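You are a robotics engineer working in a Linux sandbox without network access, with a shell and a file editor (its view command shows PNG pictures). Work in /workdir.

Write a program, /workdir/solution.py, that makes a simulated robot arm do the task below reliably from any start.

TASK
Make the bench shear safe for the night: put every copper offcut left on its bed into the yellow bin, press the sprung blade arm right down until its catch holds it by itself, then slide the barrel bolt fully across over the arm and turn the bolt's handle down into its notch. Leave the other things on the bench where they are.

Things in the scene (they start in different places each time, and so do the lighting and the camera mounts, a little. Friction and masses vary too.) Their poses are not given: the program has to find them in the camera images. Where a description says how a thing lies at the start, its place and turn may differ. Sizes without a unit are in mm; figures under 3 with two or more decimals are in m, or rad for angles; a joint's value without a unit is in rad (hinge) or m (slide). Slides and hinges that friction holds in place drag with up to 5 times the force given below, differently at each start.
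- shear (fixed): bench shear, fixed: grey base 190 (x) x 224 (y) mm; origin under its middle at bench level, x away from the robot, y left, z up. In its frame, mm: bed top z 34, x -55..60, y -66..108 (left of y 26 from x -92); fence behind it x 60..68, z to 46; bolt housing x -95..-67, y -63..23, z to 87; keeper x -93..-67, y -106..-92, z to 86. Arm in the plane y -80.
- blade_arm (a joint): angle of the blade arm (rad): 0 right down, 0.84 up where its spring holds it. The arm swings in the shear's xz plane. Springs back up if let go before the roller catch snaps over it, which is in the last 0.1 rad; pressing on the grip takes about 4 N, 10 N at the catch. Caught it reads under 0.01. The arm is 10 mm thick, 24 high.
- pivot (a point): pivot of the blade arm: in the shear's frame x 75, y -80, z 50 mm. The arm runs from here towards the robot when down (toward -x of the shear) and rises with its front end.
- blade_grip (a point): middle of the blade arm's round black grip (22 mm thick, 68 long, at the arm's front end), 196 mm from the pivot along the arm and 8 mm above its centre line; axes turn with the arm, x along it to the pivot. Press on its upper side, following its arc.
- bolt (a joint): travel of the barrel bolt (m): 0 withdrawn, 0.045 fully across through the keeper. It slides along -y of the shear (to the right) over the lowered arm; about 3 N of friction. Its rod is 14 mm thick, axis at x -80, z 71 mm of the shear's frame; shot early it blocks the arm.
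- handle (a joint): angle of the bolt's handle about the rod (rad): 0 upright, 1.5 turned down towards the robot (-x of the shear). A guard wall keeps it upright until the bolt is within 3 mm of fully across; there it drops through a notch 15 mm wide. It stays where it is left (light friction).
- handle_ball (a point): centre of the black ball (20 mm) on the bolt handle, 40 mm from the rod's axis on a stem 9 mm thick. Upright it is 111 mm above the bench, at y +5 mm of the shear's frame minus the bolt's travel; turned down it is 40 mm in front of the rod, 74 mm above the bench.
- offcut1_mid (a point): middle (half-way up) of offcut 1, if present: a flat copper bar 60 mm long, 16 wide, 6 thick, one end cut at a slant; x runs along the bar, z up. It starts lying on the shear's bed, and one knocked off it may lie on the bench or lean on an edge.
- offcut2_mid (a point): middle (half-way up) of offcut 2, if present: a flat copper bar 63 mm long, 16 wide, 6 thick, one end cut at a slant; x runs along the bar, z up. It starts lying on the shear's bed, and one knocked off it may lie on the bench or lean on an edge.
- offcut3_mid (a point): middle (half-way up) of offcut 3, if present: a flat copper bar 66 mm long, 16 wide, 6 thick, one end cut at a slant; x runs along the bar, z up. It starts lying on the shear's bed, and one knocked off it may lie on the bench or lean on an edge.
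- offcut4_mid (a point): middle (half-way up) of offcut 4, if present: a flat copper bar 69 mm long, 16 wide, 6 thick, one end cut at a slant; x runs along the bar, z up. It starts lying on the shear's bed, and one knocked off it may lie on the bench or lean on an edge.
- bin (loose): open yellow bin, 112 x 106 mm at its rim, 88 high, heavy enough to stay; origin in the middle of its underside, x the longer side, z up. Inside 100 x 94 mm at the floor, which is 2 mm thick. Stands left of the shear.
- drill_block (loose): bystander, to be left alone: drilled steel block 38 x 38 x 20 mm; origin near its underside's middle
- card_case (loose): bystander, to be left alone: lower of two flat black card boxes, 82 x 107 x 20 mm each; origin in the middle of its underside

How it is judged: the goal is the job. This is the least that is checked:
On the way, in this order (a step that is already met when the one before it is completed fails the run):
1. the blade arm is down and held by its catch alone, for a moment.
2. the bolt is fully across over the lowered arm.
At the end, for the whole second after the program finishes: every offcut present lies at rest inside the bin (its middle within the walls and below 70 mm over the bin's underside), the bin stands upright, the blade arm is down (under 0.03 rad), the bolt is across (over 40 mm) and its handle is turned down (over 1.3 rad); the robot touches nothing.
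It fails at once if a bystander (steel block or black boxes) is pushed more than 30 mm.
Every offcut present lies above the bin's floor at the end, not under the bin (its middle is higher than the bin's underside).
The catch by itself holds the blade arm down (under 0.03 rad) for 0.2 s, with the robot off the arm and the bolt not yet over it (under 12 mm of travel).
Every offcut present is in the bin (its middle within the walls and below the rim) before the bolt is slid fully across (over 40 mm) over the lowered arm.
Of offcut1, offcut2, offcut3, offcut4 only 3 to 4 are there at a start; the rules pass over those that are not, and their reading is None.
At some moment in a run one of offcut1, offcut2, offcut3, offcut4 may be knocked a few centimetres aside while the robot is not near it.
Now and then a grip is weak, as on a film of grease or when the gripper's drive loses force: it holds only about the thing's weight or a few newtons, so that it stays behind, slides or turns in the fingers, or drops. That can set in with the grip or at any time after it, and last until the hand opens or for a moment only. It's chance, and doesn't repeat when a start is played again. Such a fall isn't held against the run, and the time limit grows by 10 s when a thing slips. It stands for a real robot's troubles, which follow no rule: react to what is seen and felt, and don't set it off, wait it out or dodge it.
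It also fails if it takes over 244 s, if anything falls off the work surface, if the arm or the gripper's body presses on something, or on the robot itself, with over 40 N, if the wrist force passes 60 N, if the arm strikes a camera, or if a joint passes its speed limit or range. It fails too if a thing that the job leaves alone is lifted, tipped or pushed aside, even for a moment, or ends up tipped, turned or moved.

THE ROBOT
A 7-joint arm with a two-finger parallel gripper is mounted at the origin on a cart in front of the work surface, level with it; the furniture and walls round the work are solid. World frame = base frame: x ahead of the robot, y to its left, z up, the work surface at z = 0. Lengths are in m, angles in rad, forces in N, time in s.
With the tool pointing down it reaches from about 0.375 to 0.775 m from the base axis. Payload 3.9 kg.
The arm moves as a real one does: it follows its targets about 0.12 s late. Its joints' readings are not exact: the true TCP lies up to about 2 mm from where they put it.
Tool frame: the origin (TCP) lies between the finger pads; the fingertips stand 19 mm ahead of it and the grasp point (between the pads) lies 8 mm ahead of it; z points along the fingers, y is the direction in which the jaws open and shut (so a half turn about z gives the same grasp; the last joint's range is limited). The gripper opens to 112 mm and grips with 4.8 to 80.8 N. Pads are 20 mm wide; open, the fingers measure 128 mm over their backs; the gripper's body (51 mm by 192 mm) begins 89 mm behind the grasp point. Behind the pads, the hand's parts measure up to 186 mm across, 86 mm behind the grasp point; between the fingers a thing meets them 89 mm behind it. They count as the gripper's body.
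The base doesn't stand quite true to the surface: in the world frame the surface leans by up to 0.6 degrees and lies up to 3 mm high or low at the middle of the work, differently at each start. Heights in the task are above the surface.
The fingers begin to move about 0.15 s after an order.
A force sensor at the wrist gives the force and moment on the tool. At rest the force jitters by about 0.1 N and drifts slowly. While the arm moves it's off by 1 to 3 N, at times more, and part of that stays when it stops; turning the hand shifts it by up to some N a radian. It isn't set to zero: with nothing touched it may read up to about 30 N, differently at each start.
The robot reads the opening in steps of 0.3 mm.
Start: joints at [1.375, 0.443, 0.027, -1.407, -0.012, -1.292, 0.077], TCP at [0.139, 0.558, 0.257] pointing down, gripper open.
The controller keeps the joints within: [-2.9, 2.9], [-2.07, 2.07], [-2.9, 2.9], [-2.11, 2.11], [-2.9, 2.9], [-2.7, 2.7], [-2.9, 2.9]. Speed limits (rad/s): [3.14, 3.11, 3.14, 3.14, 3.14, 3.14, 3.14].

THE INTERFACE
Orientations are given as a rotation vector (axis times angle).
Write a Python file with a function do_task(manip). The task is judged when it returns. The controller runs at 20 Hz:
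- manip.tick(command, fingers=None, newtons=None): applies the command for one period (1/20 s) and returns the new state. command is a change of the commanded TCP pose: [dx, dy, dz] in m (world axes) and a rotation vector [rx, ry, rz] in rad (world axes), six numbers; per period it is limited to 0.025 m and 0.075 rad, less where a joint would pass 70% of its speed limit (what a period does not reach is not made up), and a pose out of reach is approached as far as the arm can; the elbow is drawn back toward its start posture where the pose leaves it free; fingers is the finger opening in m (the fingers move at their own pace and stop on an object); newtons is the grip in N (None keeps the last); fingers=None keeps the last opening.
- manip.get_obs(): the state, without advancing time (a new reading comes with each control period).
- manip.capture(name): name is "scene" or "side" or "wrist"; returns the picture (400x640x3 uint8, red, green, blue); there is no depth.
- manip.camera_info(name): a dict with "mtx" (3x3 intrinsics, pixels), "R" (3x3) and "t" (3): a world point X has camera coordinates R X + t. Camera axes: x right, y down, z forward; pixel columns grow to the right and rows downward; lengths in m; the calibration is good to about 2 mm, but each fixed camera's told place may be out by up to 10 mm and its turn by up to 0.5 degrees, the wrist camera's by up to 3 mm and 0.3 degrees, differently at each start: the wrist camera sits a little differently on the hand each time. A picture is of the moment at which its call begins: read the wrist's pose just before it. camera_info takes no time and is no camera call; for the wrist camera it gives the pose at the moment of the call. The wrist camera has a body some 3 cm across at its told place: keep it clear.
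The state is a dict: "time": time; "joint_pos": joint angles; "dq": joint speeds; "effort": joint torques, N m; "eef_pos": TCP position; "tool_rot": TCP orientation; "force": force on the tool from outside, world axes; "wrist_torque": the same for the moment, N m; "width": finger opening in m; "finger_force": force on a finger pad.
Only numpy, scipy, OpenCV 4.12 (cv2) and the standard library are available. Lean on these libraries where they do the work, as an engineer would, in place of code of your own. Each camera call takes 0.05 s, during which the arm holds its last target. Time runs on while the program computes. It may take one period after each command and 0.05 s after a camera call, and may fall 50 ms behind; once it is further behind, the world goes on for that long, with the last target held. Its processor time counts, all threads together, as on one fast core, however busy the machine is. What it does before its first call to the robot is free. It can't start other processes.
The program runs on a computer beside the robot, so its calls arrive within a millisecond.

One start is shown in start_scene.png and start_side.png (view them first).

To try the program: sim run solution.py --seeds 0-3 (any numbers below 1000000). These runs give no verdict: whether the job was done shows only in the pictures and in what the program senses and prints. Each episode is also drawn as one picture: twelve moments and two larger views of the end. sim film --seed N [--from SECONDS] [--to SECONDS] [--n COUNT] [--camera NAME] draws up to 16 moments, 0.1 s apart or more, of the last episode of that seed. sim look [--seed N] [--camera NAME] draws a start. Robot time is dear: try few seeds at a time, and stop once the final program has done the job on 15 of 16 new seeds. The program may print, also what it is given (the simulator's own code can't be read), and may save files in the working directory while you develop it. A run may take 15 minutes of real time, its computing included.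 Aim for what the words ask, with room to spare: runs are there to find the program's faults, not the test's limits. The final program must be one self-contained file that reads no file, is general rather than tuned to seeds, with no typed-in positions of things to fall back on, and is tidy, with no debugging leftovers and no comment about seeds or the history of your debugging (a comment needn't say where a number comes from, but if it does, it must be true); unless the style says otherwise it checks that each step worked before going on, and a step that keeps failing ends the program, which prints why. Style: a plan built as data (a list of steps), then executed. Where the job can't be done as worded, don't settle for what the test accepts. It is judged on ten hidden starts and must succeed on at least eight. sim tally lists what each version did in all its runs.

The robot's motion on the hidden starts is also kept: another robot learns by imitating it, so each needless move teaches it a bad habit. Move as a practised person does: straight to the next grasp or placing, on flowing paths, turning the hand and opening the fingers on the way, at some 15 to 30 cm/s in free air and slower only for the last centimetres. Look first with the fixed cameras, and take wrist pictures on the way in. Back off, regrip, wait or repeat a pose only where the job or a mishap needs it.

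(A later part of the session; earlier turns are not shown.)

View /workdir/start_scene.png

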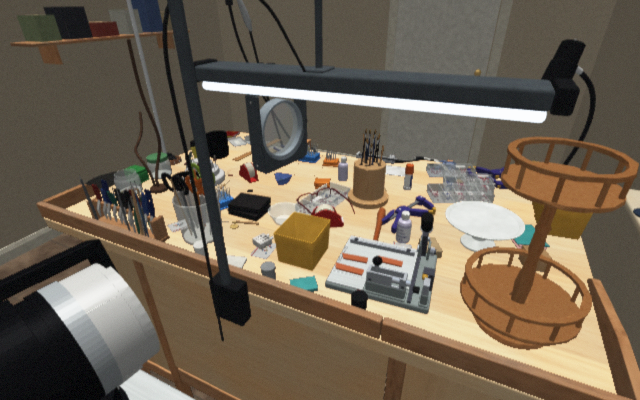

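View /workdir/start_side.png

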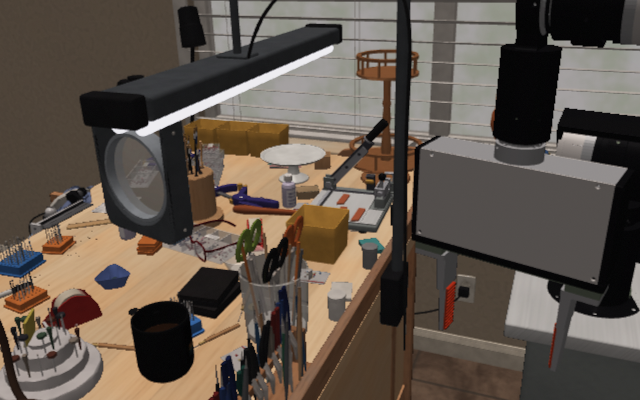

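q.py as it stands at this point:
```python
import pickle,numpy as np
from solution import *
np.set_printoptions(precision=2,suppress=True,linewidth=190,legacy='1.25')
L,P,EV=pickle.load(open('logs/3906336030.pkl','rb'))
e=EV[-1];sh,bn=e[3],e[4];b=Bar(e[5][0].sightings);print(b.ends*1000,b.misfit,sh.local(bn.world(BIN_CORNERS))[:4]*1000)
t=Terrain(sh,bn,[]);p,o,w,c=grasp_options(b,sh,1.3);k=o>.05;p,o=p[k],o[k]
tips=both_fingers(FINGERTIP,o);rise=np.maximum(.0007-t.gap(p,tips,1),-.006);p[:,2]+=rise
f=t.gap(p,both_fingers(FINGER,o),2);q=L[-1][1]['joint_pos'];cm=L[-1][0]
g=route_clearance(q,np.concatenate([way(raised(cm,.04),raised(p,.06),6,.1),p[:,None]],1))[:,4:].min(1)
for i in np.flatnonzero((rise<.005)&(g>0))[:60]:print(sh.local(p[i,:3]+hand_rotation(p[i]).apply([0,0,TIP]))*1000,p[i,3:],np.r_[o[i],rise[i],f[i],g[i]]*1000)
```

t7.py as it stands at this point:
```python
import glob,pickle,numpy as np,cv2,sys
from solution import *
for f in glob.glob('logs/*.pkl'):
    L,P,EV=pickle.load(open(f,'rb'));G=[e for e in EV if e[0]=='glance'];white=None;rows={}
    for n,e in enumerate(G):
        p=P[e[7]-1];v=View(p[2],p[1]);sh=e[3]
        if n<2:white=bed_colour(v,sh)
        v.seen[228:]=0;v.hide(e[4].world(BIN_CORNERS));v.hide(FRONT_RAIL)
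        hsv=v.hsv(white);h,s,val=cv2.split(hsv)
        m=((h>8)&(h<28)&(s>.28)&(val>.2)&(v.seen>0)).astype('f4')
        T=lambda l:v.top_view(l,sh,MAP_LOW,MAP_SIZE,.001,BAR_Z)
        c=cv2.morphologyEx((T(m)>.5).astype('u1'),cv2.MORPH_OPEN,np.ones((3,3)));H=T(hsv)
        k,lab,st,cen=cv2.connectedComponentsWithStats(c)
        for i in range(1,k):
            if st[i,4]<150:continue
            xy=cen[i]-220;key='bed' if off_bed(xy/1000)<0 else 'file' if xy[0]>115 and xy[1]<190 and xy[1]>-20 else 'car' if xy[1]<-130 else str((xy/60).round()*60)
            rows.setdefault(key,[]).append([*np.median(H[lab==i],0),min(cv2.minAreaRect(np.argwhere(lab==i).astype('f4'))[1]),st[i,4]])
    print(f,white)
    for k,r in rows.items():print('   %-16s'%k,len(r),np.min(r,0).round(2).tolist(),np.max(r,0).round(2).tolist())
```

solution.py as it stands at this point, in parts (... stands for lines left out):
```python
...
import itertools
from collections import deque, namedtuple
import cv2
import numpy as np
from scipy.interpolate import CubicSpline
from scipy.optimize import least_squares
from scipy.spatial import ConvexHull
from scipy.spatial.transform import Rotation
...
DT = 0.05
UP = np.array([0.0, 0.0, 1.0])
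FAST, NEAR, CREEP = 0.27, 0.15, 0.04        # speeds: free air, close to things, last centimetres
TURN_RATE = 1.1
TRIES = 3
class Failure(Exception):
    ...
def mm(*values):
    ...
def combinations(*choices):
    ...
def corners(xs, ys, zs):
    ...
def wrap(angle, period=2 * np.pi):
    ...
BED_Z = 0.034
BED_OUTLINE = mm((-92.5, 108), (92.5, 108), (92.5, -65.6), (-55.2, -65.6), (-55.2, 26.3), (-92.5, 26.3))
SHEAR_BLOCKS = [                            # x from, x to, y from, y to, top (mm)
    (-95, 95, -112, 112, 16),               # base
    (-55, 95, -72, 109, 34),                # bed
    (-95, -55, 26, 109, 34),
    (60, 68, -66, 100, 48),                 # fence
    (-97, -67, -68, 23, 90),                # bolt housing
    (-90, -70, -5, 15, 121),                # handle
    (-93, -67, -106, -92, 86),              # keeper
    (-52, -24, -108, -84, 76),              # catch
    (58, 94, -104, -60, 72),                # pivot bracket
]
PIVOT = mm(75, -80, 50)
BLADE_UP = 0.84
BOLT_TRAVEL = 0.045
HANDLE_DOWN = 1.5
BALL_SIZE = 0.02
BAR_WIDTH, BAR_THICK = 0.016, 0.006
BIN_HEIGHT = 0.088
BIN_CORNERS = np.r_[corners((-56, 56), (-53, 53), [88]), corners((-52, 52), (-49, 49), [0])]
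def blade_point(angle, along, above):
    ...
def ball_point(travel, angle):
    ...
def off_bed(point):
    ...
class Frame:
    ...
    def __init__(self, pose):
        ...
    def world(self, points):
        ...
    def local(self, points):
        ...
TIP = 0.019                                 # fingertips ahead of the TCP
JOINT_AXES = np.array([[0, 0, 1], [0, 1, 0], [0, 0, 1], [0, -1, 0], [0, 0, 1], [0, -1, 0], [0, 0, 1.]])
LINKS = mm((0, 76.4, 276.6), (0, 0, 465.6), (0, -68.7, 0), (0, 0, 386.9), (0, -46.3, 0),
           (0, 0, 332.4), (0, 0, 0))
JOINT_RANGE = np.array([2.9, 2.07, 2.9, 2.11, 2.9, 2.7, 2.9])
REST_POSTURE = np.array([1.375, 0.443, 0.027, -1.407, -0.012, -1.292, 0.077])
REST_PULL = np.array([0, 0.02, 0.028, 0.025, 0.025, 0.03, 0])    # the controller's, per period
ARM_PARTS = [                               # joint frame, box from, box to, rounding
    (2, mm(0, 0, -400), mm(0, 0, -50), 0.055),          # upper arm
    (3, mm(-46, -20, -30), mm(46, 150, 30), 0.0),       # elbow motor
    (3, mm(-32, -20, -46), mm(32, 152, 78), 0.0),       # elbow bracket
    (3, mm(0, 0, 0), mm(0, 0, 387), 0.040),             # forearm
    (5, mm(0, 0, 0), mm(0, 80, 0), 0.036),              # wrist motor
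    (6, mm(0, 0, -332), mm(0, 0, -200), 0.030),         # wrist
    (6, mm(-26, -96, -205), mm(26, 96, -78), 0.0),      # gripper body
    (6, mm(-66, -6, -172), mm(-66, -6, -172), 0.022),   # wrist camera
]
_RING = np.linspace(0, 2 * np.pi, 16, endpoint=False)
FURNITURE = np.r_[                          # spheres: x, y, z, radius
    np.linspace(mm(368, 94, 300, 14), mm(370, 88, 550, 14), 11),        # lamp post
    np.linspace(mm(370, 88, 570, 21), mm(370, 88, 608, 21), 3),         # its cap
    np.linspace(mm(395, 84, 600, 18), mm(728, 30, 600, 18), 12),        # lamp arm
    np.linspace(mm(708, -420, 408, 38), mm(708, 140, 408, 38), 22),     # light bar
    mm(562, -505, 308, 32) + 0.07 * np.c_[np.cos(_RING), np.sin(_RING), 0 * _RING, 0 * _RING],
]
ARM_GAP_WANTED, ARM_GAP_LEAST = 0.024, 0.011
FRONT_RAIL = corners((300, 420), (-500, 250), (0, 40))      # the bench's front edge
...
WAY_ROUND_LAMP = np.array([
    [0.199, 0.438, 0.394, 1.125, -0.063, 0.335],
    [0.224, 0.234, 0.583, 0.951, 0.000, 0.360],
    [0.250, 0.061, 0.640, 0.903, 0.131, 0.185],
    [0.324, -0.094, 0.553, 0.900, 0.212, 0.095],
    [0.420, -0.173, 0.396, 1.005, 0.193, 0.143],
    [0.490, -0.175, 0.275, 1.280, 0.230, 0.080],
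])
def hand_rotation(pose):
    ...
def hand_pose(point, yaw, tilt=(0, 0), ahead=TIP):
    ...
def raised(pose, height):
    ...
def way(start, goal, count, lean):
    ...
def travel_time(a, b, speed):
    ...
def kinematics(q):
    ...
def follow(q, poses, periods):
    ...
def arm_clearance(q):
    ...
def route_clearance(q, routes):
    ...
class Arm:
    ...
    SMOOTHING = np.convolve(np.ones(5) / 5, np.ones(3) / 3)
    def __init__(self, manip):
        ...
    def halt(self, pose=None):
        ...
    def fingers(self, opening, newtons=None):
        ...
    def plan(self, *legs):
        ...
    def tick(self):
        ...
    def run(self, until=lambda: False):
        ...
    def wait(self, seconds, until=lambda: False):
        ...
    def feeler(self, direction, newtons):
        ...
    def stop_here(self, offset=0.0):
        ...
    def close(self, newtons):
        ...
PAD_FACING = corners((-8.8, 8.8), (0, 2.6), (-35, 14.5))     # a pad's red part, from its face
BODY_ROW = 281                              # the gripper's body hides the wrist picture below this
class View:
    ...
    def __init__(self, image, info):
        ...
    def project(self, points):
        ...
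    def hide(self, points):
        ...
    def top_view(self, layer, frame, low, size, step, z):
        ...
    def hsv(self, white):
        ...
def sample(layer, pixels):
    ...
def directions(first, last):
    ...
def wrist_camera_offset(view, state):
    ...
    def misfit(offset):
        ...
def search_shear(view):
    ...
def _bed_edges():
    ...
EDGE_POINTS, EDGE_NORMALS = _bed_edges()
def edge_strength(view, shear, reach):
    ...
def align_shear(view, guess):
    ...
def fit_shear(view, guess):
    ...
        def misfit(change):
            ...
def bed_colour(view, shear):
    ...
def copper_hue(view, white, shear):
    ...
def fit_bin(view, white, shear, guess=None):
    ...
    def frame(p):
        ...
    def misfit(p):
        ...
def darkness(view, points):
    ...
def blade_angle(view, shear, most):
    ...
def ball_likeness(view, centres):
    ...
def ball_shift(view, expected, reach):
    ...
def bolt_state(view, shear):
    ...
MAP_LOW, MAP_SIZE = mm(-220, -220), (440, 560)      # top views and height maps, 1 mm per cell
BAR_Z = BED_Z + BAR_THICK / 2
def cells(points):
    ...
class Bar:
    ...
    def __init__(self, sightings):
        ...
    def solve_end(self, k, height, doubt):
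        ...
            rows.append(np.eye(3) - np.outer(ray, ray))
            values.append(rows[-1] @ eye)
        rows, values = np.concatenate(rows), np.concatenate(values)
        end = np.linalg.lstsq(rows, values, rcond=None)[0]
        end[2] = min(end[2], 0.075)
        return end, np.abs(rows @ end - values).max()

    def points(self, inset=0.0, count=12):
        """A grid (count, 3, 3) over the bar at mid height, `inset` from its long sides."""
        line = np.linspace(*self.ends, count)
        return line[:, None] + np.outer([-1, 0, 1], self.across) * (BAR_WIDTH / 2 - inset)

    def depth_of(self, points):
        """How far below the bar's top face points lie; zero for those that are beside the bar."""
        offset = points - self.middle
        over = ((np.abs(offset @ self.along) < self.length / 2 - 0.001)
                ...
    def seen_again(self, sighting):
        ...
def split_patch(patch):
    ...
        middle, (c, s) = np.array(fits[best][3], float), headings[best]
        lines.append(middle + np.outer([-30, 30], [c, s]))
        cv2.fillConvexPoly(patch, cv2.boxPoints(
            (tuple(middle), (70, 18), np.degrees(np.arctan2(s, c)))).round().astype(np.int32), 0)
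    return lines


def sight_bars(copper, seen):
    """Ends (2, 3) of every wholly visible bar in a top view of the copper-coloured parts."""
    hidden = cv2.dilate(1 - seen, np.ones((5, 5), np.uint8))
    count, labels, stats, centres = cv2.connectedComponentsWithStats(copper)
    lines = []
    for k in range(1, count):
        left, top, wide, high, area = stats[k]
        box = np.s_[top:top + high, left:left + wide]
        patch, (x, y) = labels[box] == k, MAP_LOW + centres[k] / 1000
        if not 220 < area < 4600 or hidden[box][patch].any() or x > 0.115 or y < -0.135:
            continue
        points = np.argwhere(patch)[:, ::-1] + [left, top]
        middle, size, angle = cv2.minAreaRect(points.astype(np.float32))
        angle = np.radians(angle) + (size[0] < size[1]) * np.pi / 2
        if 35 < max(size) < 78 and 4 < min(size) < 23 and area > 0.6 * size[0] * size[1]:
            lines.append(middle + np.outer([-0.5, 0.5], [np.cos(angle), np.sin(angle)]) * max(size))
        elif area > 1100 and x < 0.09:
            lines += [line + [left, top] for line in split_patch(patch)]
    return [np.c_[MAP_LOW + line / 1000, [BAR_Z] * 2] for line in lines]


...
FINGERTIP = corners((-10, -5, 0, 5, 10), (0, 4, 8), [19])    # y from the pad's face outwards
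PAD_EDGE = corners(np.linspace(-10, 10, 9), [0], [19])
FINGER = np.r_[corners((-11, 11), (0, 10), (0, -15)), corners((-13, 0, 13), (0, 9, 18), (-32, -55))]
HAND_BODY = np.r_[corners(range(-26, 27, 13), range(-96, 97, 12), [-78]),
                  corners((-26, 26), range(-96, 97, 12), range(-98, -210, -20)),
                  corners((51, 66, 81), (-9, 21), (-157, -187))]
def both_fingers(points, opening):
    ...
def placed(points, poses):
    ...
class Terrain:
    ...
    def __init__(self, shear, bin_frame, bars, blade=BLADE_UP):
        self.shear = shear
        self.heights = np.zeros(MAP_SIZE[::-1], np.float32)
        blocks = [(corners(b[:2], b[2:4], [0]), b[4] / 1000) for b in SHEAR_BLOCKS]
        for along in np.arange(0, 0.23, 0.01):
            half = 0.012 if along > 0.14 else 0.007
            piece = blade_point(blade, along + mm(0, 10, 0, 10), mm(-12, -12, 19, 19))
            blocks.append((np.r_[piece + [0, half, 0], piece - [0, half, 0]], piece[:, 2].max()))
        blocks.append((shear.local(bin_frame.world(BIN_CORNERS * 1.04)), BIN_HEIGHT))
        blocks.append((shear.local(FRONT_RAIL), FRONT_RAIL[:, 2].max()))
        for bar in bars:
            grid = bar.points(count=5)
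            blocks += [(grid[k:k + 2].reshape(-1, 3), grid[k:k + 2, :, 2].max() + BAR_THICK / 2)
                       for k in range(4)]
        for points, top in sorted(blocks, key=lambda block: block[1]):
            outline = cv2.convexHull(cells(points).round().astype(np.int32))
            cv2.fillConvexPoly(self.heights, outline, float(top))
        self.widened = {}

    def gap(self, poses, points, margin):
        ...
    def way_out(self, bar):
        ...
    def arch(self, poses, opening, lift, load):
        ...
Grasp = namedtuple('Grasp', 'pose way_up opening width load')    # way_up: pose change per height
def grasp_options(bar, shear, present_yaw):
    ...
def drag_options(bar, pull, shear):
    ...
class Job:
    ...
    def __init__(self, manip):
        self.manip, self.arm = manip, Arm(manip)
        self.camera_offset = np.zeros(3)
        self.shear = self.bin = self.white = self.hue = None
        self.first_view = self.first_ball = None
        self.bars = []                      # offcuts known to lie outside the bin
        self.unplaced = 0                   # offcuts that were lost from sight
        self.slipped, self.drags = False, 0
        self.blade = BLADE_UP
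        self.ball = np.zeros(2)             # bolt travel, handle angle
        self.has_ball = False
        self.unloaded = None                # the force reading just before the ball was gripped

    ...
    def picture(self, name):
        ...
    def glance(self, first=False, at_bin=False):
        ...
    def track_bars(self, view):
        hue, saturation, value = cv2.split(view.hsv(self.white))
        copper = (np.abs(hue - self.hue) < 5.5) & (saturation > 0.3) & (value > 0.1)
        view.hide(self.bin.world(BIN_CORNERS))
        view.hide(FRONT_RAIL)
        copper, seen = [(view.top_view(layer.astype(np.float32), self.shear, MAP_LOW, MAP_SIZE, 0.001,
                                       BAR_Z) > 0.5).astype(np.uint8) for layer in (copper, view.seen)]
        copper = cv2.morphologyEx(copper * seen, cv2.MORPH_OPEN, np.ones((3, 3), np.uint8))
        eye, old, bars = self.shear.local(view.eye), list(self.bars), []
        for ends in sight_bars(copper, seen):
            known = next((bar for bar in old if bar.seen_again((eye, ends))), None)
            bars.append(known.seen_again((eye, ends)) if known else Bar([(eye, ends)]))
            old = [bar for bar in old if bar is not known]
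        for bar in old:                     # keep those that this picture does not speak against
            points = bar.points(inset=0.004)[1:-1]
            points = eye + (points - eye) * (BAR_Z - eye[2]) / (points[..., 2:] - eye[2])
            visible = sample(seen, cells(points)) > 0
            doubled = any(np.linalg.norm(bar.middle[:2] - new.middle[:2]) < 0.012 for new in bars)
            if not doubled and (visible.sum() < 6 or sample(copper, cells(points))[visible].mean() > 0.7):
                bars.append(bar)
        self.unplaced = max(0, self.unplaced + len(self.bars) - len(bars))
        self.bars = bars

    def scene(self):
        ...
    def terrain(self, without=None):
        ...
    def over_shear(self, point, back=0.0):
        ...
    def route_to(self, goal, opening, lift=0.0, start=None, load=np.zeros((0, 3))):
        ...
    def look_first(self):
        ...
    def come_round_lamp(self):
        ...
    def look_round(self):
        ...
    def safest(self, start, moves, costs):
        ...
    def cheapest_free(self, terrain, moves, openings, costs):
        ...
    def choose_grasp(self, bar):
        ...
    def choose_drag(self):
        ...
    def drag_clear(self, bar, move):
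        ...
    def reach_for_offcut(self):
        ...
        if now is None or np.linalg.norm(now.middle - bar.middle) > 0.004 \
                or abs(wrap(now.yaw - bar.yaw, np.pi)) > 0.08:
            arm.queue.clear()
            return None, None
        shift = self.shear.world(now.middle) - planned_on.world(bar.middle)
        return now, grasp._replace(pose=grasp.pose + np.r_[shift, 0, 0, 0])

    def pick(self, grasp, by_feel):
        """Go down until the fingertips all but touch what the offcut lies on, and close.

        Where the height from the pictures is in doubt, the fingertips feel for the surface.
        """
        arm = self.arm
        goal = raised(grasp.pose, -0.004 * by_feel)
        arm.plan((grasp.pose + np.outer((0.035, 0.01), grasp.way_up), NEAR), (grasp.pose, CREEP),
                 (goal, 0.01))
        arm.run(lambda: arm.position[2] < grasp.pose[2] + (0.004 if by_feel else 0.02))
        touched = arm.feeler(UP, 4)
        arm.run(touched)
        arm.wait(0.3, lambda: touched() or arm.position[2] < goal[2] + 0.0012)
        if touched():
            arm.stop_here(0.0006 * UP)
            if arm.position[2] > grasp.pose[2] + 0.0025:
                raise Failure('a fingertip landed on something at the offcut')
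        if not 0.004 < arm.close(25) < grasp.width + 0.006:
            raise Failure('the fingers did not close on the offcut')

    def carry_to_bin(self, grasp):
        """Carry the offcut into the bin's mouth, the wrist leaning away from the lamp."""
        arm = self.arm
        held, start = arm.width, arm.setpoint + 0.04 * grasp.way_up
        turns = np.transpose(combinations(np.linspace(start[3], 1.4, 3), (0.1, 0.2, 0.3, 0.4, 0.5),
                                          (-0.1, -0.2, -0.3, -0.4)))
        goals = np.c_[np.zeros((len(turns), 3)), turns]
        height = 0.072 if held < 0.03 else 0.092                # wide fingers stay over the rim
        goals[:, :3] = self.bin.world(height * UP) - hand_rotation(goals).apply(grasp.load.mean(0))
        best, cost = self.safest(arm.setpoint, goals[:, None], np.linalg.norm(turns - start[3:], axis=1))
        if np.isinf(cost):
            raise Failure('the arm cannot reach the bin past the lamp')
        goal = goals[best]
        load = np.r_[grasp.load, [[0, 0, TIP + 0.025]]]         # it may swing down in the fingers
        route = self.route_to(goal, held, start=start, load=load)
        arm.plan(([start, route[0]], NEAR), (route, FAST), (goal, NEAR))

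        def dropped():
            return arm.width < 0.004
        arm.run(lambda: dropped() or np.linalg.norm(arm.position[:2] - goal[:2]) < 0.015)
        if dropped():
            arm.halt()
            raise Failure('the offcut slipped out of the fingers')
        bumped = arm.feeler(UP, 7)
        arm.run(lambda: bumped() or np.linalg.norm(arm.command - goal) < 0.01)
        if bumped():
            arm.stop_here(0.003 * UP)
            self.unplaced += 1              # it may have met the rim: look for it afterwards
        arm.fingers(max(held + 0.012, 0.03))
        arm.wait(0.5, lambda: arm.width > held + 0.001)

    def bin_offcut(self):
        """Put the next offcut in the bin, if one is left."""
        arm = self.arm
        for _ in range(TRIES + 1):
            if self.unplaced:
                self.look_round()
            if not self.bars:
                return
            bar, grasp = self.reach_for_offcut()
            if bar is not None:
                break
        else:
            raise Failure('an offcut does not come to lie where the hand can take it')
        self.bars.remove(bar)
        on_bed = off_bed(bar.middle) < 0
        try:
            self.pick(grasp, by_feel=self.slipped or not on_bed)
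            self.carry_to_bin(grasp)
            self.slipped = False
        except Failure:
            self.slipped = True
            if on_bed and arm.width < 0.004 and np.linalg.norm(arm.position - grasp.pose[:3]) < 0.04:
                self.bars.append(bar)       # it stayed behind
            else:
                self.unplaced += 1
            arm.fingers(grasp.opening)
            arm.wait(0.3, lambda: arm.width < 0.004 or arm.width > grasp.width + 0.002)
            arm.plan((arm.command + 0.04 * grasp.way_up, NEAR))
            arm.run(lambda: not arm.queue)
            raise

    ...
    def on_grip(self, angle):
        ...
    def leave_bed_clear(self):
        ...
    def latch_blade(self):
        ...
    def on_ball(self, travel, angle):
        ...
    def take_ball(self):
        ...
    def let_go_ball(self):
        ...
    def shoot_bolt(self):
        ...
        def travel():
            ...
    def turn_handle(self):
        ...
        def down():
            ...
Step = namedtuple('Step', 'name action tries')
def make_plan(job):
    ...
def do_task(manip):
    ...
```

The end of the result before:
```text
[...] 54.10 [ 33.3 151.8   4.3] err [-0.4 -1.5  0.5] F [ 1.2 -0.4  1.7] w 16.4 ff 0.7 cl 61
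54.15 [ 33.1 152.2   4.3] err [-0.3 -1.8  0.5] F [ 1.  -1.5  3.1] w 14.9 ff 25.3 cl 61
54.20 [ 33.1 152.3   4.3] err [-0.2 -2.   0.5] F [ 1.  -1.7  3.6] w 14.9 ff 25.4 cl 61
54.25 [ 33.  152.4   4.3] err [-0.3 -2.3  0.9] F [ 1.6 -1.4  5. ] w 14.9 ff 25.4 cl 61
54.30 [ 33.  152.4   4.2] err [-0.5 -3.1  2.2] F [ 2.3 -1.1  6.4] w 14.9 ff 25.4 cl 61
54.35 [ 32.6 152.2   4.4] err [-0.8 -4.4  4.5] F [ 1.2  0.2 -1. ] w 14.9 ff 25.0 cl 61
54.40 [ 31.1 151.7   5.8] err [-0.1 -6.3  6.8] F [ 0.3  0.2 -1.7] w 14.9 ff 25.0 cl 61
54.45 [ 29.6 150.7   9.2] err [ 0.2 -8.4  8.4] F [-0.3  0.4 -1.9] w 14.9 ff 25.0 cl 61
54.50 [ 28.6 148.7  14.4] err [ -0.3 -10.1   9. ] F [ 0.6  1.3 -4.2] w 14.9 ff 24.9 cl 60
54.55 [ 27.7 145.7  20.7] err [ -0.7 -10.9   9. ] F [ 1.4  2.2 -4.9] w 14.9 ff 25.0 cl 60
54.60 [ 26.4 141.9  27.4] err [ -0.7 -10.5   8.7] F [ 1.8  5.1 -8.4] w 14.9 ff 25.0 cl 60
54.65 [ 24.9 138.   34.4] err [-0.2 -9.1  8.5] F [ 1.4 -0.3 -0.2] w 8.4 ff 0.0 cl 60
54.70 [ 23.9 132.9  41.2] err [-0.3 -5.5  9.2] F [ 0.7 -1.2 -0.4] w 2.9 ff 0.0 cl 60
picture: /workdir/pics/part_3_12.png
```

```bash
cd /workdir && cat > e17.py <<'EOF'
exec(open('ed.py').read())
rep("held, start = arm.width, arm.setpoint + 0.04 * grasp.way_up","held, start = arm.width, raised(arm.setpoint, 0.04)")
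save()
EOF
python3 e17.py; sim run dev3.py --seeds 12 2>&1 | grep -v drawn;  python3 an.py 3906336030 | grep -e pick -e min
cat > scen.py <<'EOF'
SCEN={0:('put',-45,116,8,0,(.38,-.1))}
EOF
sim run dev3.py --seeds 11 2>&1 | grep -v drawn;  python3 an.py 4044077859
```

View /workdir/d/a.png

```text
seed 12: ran (61.65 s, 0.05 s of it while the program computed)
  peaks (forces smoothed over 0.04 s; joint_speed as a share of its limit): {'wrist_N': 27.5, 'joint_speed': 0.38}
  printed:
    7.3 drop [-47.8457  87.4562 100.8635]
    bin offcut 1 (if there is one): the offcut slipped out of the fingers
    8.2 look_round 4
    14.9 look_round 3
    16.6 drag [11.  4. 37.] 1.4835298641951804
    19.8 look_round 3
    29.2 drag [-28.0013 130.9071   3.0167] 0.48239963037264405
    32.2 look_round 1
    34.0 drag [-12.2323 134.9196   2.9988] 0.6528323074641
    37.6 look_round 1
    bin offcut 4 (if there is one): the offcut slipped out of the fingers
    An offcut that was lost from sight shows nowhere outside the bin.
    42.6 look_round 0
    Done: offcuts binned, blade arm latched, bolt across, handle down.
    log 3906336030
1 run
min clear 0.01719789496317026 59.45 gaps []
pick 5.65 6.80 [0. 0.] 0.84 [ 525.2  -96.8   57.4 1315.2  338.6  -88.5   30. ]
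pick 10.75 11.95 [0. 0.] 0.84 [ 571.7 -116.4   56.3 1282.   287.6  -85.4   30. ]
pick 21.85 22.85 [0. 0.] 0.84 [ 556.5 -166.    55.6 1274.3  191.3  -58.4   23. ]
pick 26.00 27.15 [0. 0.] 0.84 [ 585.3 -195.2   55.8 1320.3  145.3  -37.2   30. ]
pick 40.35 41.85 [0. 0.] 0.84 [ 586.6  -50.8   23.5 1231.5  424.3 -149.8   42.6]
pick 47.00 48.35 [0. 0.] 0.84 [ 592.7  -51.9   23.1 1211.5  421.3 -158.2   30. ]
seed 11: ran (52.31 s, 0.06 s of it while the program computed)
  peaks (forces smoothed over 0.04 s; joint_speed as a share of its limit): {'wrist_N': 44.09, 'joint_speed': 0.35}
  printed:
    11.0 put ('put', -45, 116, 8, 0, (0.38, -0.1))
    12.1 look_round 4
    23.1 look_round 2
    bin offcut 4 (if there is one): a fingertip landed on something at the offcut
    26.1 look_round 2
    bin offcut 4 (if there is one): the fingers did not close on the offcut
    29.4 look_round 2
    Done: offcuts binned, blade arm latched, bolt across, handle down.
    log 4044077859
1 run
min clear 0.01814940025153167 50.1 gaps []
look_first 0.00 0.10 [0. 0.] 0.84 
   3.6 glance [ 559.2 -208.3   -0.9 -238.8   -0.2   -0.1] 0 [[-33.0, -3.0, 37.0], [20.0, -6.0, 37.0], [3.0, 70.0, 37.0], [-45.0, 69.0, 37.0]]
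   4.1 glance [ 559.2 -207.3   -2.4 -239.3   -0.5   -0.7] 0 [[-33.0, -3.0, 37.0], [20.0, -6.0, 37.0], [3.0, 71.0, 37.0], [-45.0, 69.0, 37.0]]
choose_grasp 4.55 4.60 [3. 0.] 0.84 
   5.5 glance [ 559.3 -206.5   -5.4 -240.2   -0.5   -0.7] 0 [[-45.0, 69.0, 37.0], [-33.0, -3.0, 37.0], [20.0, -6.0, 37.0], [3.0, 71.0, 37.0]]
pick 5.60 6.75 [3. 0.] 0.84 [ 533.  -125.4   50.4 1213.2  281.  -105.    30. ]
carry_to_bin 6.75 11.00 [3. 0.] 0.84 
choose_grasp 11.00 11.05 [3. 0.] 0.84 
   11.9 glance [ 559.1 -208.4   -5.2 -242.7   -0.4   -0.7] 1 [[-33.0, -3.0, 37.0], [20.0, -6.0, 37.0], [3.0, 71.0, 37.0]]
   12.8 glance [ 557.8 -208.9   -0.9 -238.3   -1.1   -1. ] 0 [[3.0, 71.0, 37.0], [-45.0, 147.0, 3.0], [-33.0, -3.0, 37.0], [20.0, -6.0, 37.0]]
   13.1 glance [ 558.  -207.8   -2.1 -238.3   -1.8   -1.1] 0 [[19.0, -6.0, 37.0], [-33.0, -3.0, 37.0], [3.0, 72.0, 37.0], [-45.0, 147.0, 3.0]]
look_round 12.05 13.25 [3. 0.] 0.84 
choose_grasp 13.25 13.30 [3. 0.] 0.84 
   14.3 glance [ 558.  -207.8   -2.1 -238.3   -1.8   -1.1] 0 [[-44.0, 148.0, 3.0], [19.0, -6.0, 37.0], [-33.0, -3.0, 37.0], [3.0, 72.0, 37.0]]
pick 14.45 15.90 [3. 0.] 0.84 [ 550.6  -61.2   19.7 1664.9  398.2   37.6   30. ]
carry_to_bin 15.90 17.50 [3. 0.] 0.84 
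choose_grasp 17.50 17.55 [3. 0.] 0.84 
   18.6 glance [ 558.9 -209.    -4.4 -244.4   -2.    -1.1] 0 [[19.0, -6.0, 37.0], [-33.0, -3.0, 37.0], [3.0, 72.0, 37.0]]
pick 18.75 19.90 [3. 0.] 0.84 [ 580.2 -136.9   51.3 1346.1  292.5  -66.9   30. ]
carry_to_bin 19.90 21.65 [3. 0.] 0.84 
choose_grasp 21.65 21.70 [3. 0.] 0.84 
   23.0 glance [ 557.9 -210.    -3.7 -237.9   -2.2   -1.1] 1 [[19.0, -6.0, 37.0]]
   23.8 glance [ 557.8 -207.4   -0.2 -240.1   -3.    -1.7] 0 [[7.0, 18.0, 37.0], [22.0, -8.0, 37.0]]
   24.1 glance [ 558.2 -207.1   -1.5 -240.1   -3.6   -1.6] 0 [[7.0, 18.0, 37.0], [22.0, -8.0, 37.0]]
look_round 23.15 24.30 [3. 0.] 0.84 
choose_grasp 24.30 24.35 [3. 0.] 0.84 
   25.1 glance [ 559.2 -206.8   -6.  -240.3   -4.    -1.8] 0 [[7.0, 18.0, 37.0], [22.0, -8.0, 37.0]]
pick 25.25 25.80 [3. 0.] 0.84 [ 574.8 -177.3   49.3 1243.4  189.4  -64.3   30. ]
   26.6 glance [ 557.6 -208.3   -1.5 -236.8   -4.1   -2. ] 1 [[22.0, -8.0, 37.0]]
   27.1 glance [ 557.8 -207.6   -1.9 -241.3   -4.6   -2.2] 0 [[6.0, 18.0, 37.0], [22.0, -8.0, 37.0]]
look_round 26.05 27.20 [3. 0.] 0.84 
choose_grasp 27.20 27.25 [3. 0.] 0.84 
   28.0 glance [ 559.1 -207.    -5.8 -241.2   -5.    -2.4] 0 [[6.0, 18.0, 37.0], [22.0, -8.0, 37.0]]
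pick 28.15 29.15 [3. 0.] 0.84 [ 574.  -176.4   49.2 1242.2  142.   -48.4   30. ]
   30.1 glance [ 557.5 -208.3   -1.1 -237.3   -6.    -2.3] 2 []
   30.4 glance [ 557.8 -207.6   -1.6 -239.9   -6.3   -2.5] 0 [[32.0, -9.0, 37.0], [6.0, 18.0, 37.0]]
look_round 29.40 30.55 [3. 0.] 0.84 
choose_grasp 30.55 30.60 [3. 0.] 0.84 
   31.4 glance [ 559.3 -206.8   -6.  -240.4   -6.4   -2.7] 0 [[6.0, 18.0, 37.0], [32.0, -9.0, 37.0]]
pick 31.50 32.55 [3. 0.] 0.84 [ 576.2 -170.7   49.2 1238.2  189.   -65.3   30. ]
carry_to_bin 32.55 34.40 [3. 0.] 0.84 
   35.6 glance [ 558.2 -211.    -1.9 -240.5   -6.    -3.2] 0 [[32.0, -9.0, 37.0]]
   36.0 glance [ 557.5 -211.2   -1.4 -240.1   -6.2   -3.2] 0 [[33.0, -8.0, 37.0]]
choose_grasp 36.15 36.20 [3. 0.] 0.84 
   37.1 glance [ 558.2 -207.3   -5.4 -239.9   -7.2   -4. ] 0 [[32.0, -8.0, 37.0]]
pick 37.30 38.50 [3. 0.] 0.84 [ 587.9 -214.4   49.2 1539.    50.    -1.6   30. ]
carry_to_bin 38.50 40.50 [3. 0.] 0.84 
   41.7 glance [ 558.4 -210.7   -1.5 -241.2   -7.    -4.2] 0 []
   42.1 glance [ 557.7 -210.6   -1.1 -239.2   -7.    -4.1] 0 []
leave_bed_clear 34.40 42.25 [3. 0.] 0.84 
latch_blade 42.25 44.80 [3. 0.] 0.0 
   46.4 glance [ 556.9 -206.6   -3.5 -249.2   -8.1   -4.1] 0 []
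take_ball 44.80 47.40 [3. 0.] 0.0 
shoot_bolt 44.80 48.70 [46.  0.] 0.0 
let_go_ball 50.00 50.95 [ 45. 145.] 0.0 
turn_handle 48.70 50.95 [ 45. 145.] 0.0
```

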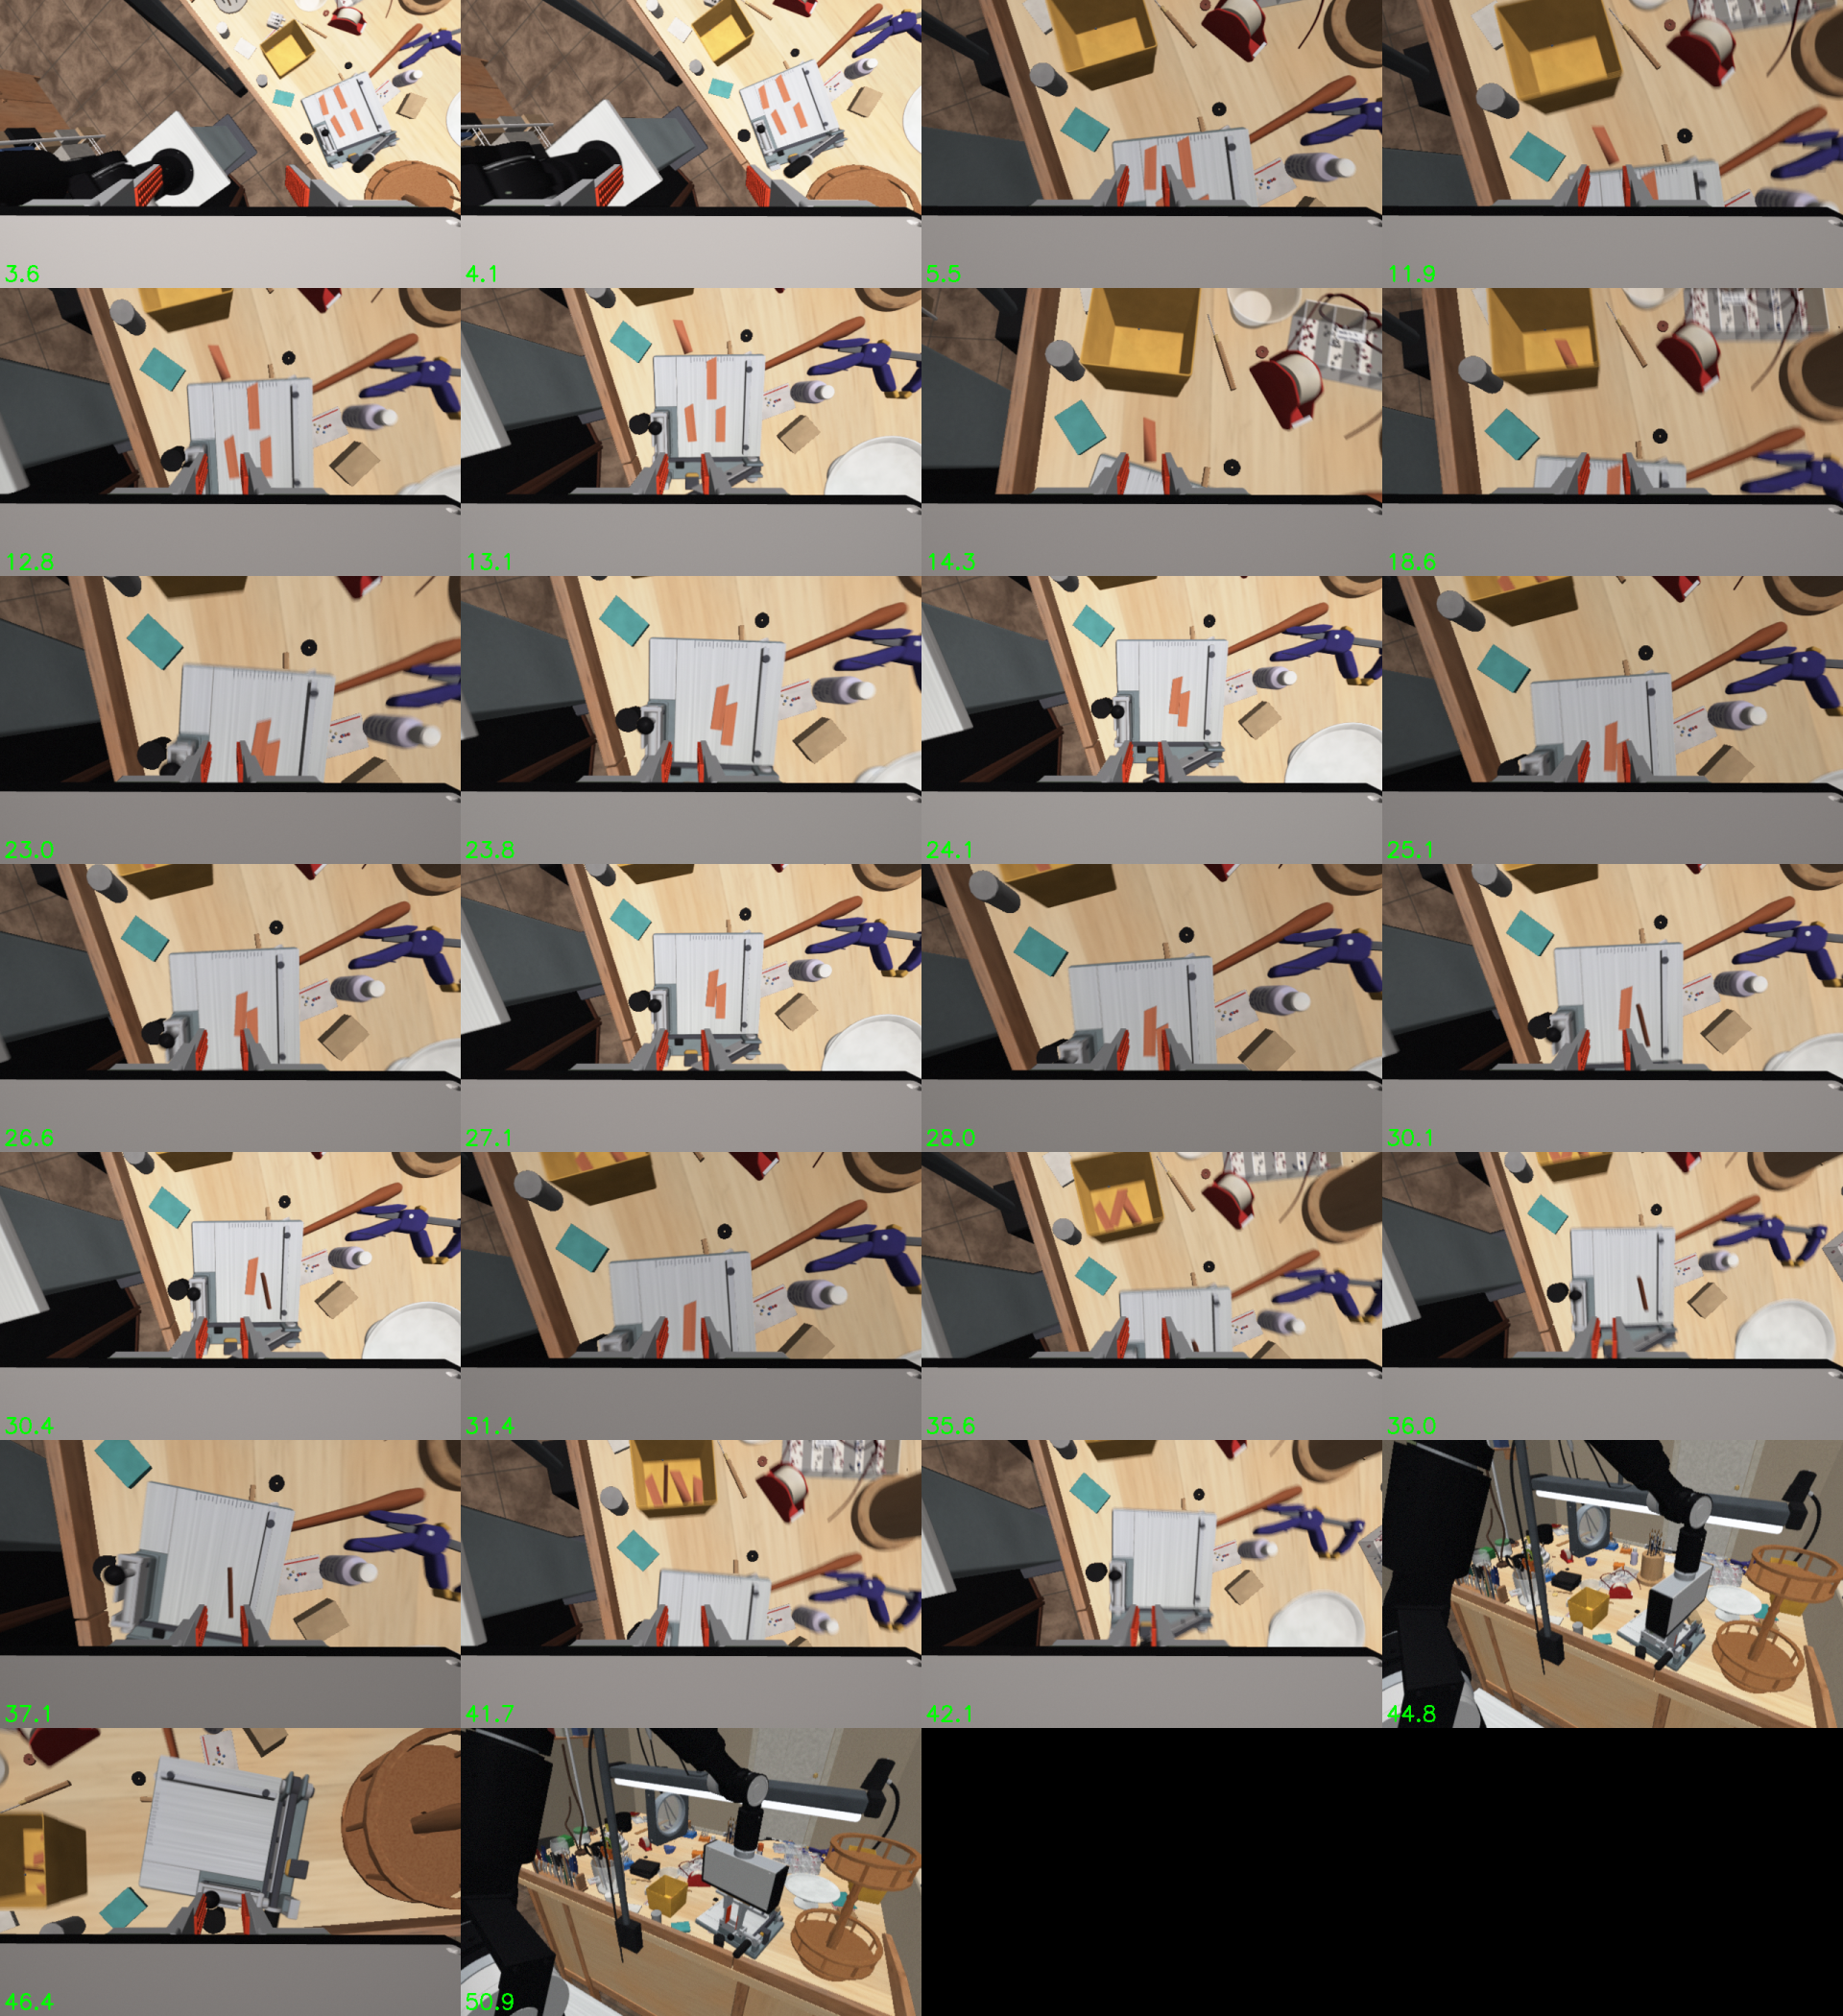

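```bash
cd /workdir && python3 an.py 3906336030 | tail -22; cat > q.py <<'EOF'
import pickle,numpy as np,cv2
L,P,EV=pickle.load(open('logs/3906336030.pkl','rb'))
I=[p[2][:280,140:500,::-1] for p in P if 42<p[3]['time']<51][:8]
while len(I)<8:I.append(I[0]*0)
cv2.imwrite('d/a.png',cv2.resize(np.vstack([np.hstack(I[:4]),np.hstack(I[4:])]),None,fx=1.3,fy=1.3))
EOF
python3 q.py
```

View /workdir/d/a.png

```text
pick 40.35 41.85 [0. 0.] 0.84 [ 586.6  -50.8   23.5 1231.5  424.3 -149.8   42.6]
carry_to_bin 41.85 42.35 [0. 0.] 0.84 
   43.4 glance [ 559.3 -184.3    0.7 -161.7   -1.    -6.6] 1 []
   43.8 glance [ 558.5 -184.3    1.3 -162.8   -1.2   -6.9] 1 []
   44.1 glance [ 558.7 -184.1    0.9 -161.4   -0.9   -7.7] 1 []
   44.6 glance [ 559.4 -184.3    1.5 -158.7   -0.9   -7.9] 1 []
look_round 42.65 44.75 [0. 0.] 0.84 
   44.8 glance [ 559.2 -184.5    1.2 -163.8   -1.2   -8.3] 0 [[14.0, 144.0, 3.0]]
   45.4 glance [ 558.6 -184.2    0.6 -161.9   -1.    -8.7] 0 [[14.0, 144.0, 3.0]]
choose_grasp 45.55 45.60 [0. 0.] 0.84 
   46.9 glance [ 558.6 -184.2    0.6 -161.9   -1.    -8.7] 0 [[14.0, 144.0, 3.0]]
pick 47.00 48.35 [0. 0.] 0.84 [ 592.7  -51.9   23.1 1211.5  421.3 -158.2   30. ]
carry_to_bin 48.35 50.10 [0. 0.] 0.84 
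   51.1 glance [ 559.6 -184.3    0.4 -160.4   -0.9   -8.7] 0 []
   51.5 glance [ 558.7 -184.2    0.6 -161.1   -1.    -9.1] 0 []
leave_bed_clear 44.75 51.65 [0. 0.] 0.84 
latch_blade 51.65 54.25 [0. 0.] 0.02 
   55.8 glance [ 558.7 -183.3    0.2 -161.1   -1.4   -9.4] 0 []
take_ball 54.25 56.80 [0. 0.] 0.02 
shoot_bolt 54.25 58.05 [45.2  0. ] 0.02 
let_go_ball 59.35 60.30 [ 45. 145.] 0.02 
turn_handle 58.05 60.30 [ 45. 145.] 0.02
```

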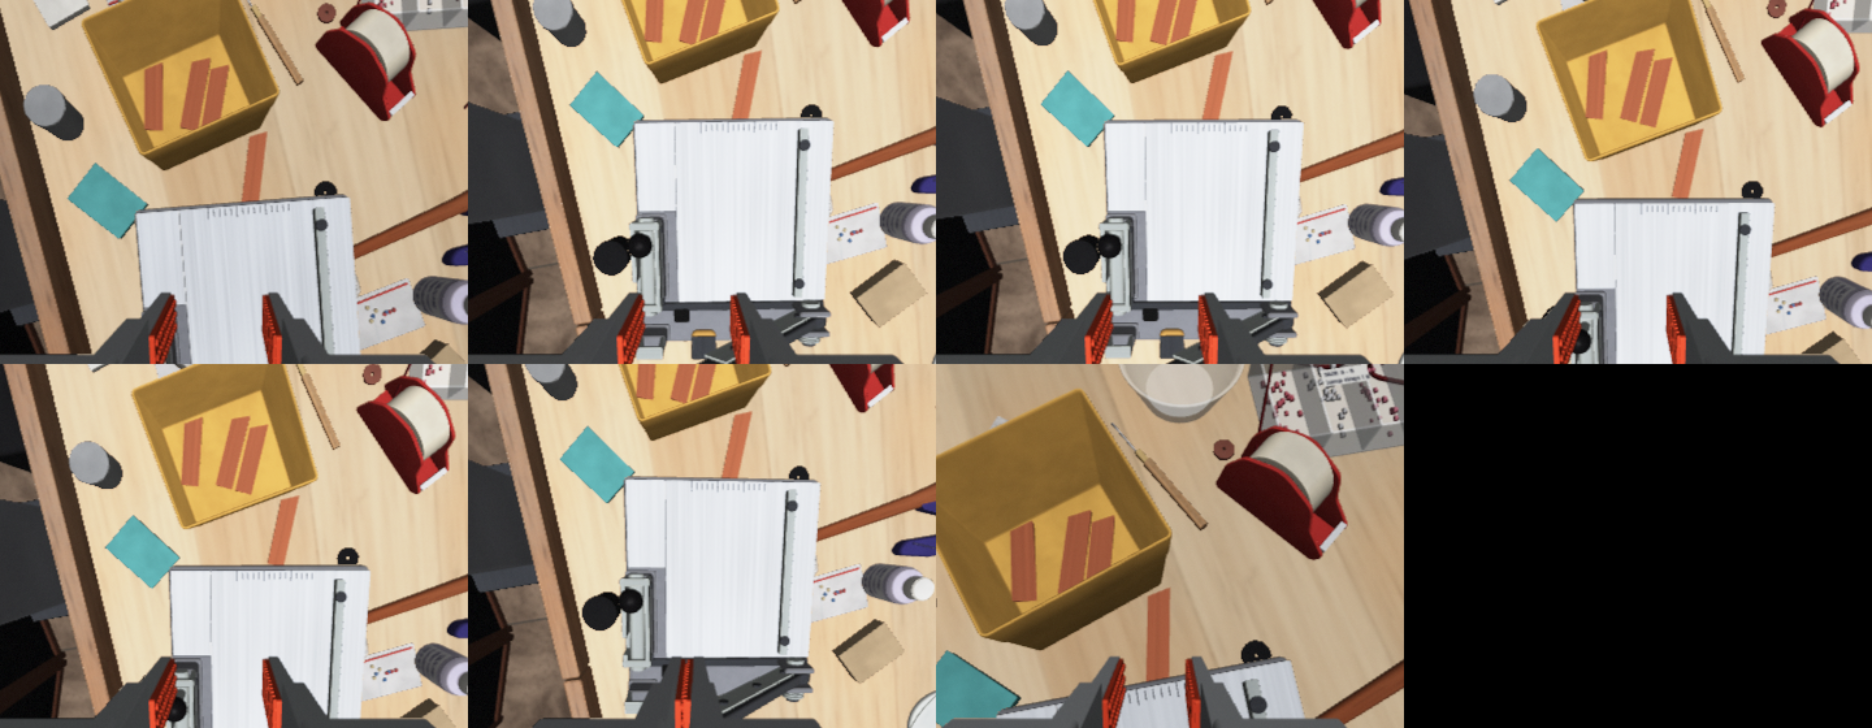

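```bash
cd /workdir && cat > e18.py <<'EOF'
exec(open('ed.py').read())
between("        view.hide(self.bin.world(BIN_CORNERS))","        copper = cv2.morphologyEx(copper * seen",'''        view.hide(FRONT_RAIL)
        in_view = view.seen.copy()          # an offcut that reaches behind the bin still counts
        view.hide(self.bin.world(BIN_CORNERS * 1.03))
        copper, in_view, seen = [
            (view.top_view(layer.astype(np.float32), self.shear, MAP_LOW, MAP_SIZE, 0.001, BAR_Z) > 0.5)
            .astype(np.uint8) for layer in (copper, in_view, view.seen)]
''')
rep("sight_bars(copper, seen):\n            known","sight_bars(copper, in_view):\n            known")
rep('''    def points(self, inset=0.0, count=12):
        """A grid (count, 3, 3) over the bar at mid height, `inset` from its long sides."""
        line = np.linspace(*self.ends, count)
''','''    def points(self, inset=0.0, count=12, beyond=0.0):
        """A grid (count, 3, 3) at mid height, `inset` from the long sides and `beyond` the ends."""
        line = np.linspace(*self.ends + np.outer([-beyond, beyond], self.along), count)
''')
rep("grid = bar.points(count=5)","grid = bar.points(count=5, beyond=0.005)")
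between("    def pick(self","        touched = arm.feeler(UP, 4)",'''    def pick(self, grasp):
        """Go down until the fingertips all but touch what the offcut lies on, and close.

        After a mishap the pictures say less surely where things are, so the fingertips feel their way.
        """
        arm = self.arm
        goal = raised(grasp.pose, -0.007 if self.wary else 0)
        arm.plan((grasp.pose + np.outer((0.035, 0.01), grasp.way_up), NEAR),
                 (grasp.pose, 0.018 if self.wary else CREEP), (goal, 0.012))
        arm.run(lambda: arm.position[2] < grasp.pose[2] + 0.02)
''')
rep('''            if bar is not None:
                break
''','''            if bar is not None:
                break
            self.wary = True
''')
rep('''        try:
            self.pick(grasp, by_feel=self.slipped or not on_bed)
''','''        self.wary |= not on_bed
        try:
            self.pick(grasp)
''')
rep("self.slipped = False","self.wary = False");rep("self.slipped = True","self.wary = True")
rep("        self.slipped, self.drags = False, 0\n","        self.wary = False                   # there has been a mishap since the last offcut went in\n        self.drags = 0\n")
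save()
EOF
python3 e18.py; sed -n '/def pick/,/def carry/p' solution.py
cat > rp.py <<'EOF'
# replay logged wrist pictures through track_bars and list detections off the bed
import pickle,glob,numpy as np,os
from solution import *
np.set_printoptions(precision=0,suppress=True,legacy='1.25')
n=0
for f in glob.glob('logs/*.pkl'):
    try:L,P,EV=pickle.load(open(f,'rb'))
    except Exception as e:continue
    class M:
        def get_obs(s):return s.p[3]
        def camera_info(s,n):return s.p[1]
        def capture(s,n):return s.p[2]
    m=M();m.p=P[0];j=Job(m);out=[]
    for e in EV:
        if e[0]!='glance' or e[4] is None:continue
        m.p=P[e[7]-1];j.shear,j.bin,j.camera_offset=e[3],e[4],e[6];v=j.picture('wrist');n+=1
        if j.hue is None:j.white=bed_colour(v,j.shear);j.hue=copper_hue(v,j.white,j.shear)
        j.bars=[];j.track_bars(v);out+=[(round(e[1],1),(b.middle*1000).round().tolist()) for b in j.bars if off_bed(b.middle)>0]
    print(f,len(out),out[:3],out[-2:])
print(n)
EOF
python3 rp.py
```

```text
    def pick(self, grasp):
        """Go down until the fingertips all but touch what the offcut lies on, and close.

        After a mishap the pictures say less surely where things are, so the fingertips feel their way.
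        """
        arm = self.arm
        goal = raised(grasp.pose, -0.007 if self.wary else 0)
        arm.plan((grasp.pose + np.outer((0.035, 0.01), grasp.way_up), NEAR),
                 (grasp.pose, 0.018 if self.wary else CREEP), (goal, 0.012))
        arm.run(lambda: arm.position[2] < grasp.pose[2] + 0.02)
        touched = arm.feeler(UP, 4)
        arm.run(touched)
        arm.wait(0.3, lambda: touched() or arm.position[2] < goal[2] + 0.0012)
        if touched():
            arm.stop_here(0.0006 * UP)
            if arm.position[2] > grasp.pose[2] + 0.0025:
                raise Failure('a fingertip landed on something at the offcut')
        if not 0.004 < arm.close(25) < grasp.width + 0.006:
            raise Failure('the fingers did not close on the offcut')

    def carry_to_bin(self, grasp):
logs/3906336030.pkl 22 [(9.2, [-28.0, 130.0, 3.0]), (9.6, [-28.0, 131.0, 3.0]), (10.6, [-28.0, 131.0, 3.0])] [(45.4, [15.0, 146.0, 3.0]), (46.9, [16.0, 146.0, 3.0])]
logs/4044077859.pkl 3 [(12.8, [-45.0, 147.0, 3.0]), (13.1, [-45.0, 147.0, 3.0]), (14.3, [-44.0, 150.0, 3.0])] [(13.1, [-45.0, 147.0, 3.0]), (14.3, [-44.0, 150.0, 3.0])]
52
```

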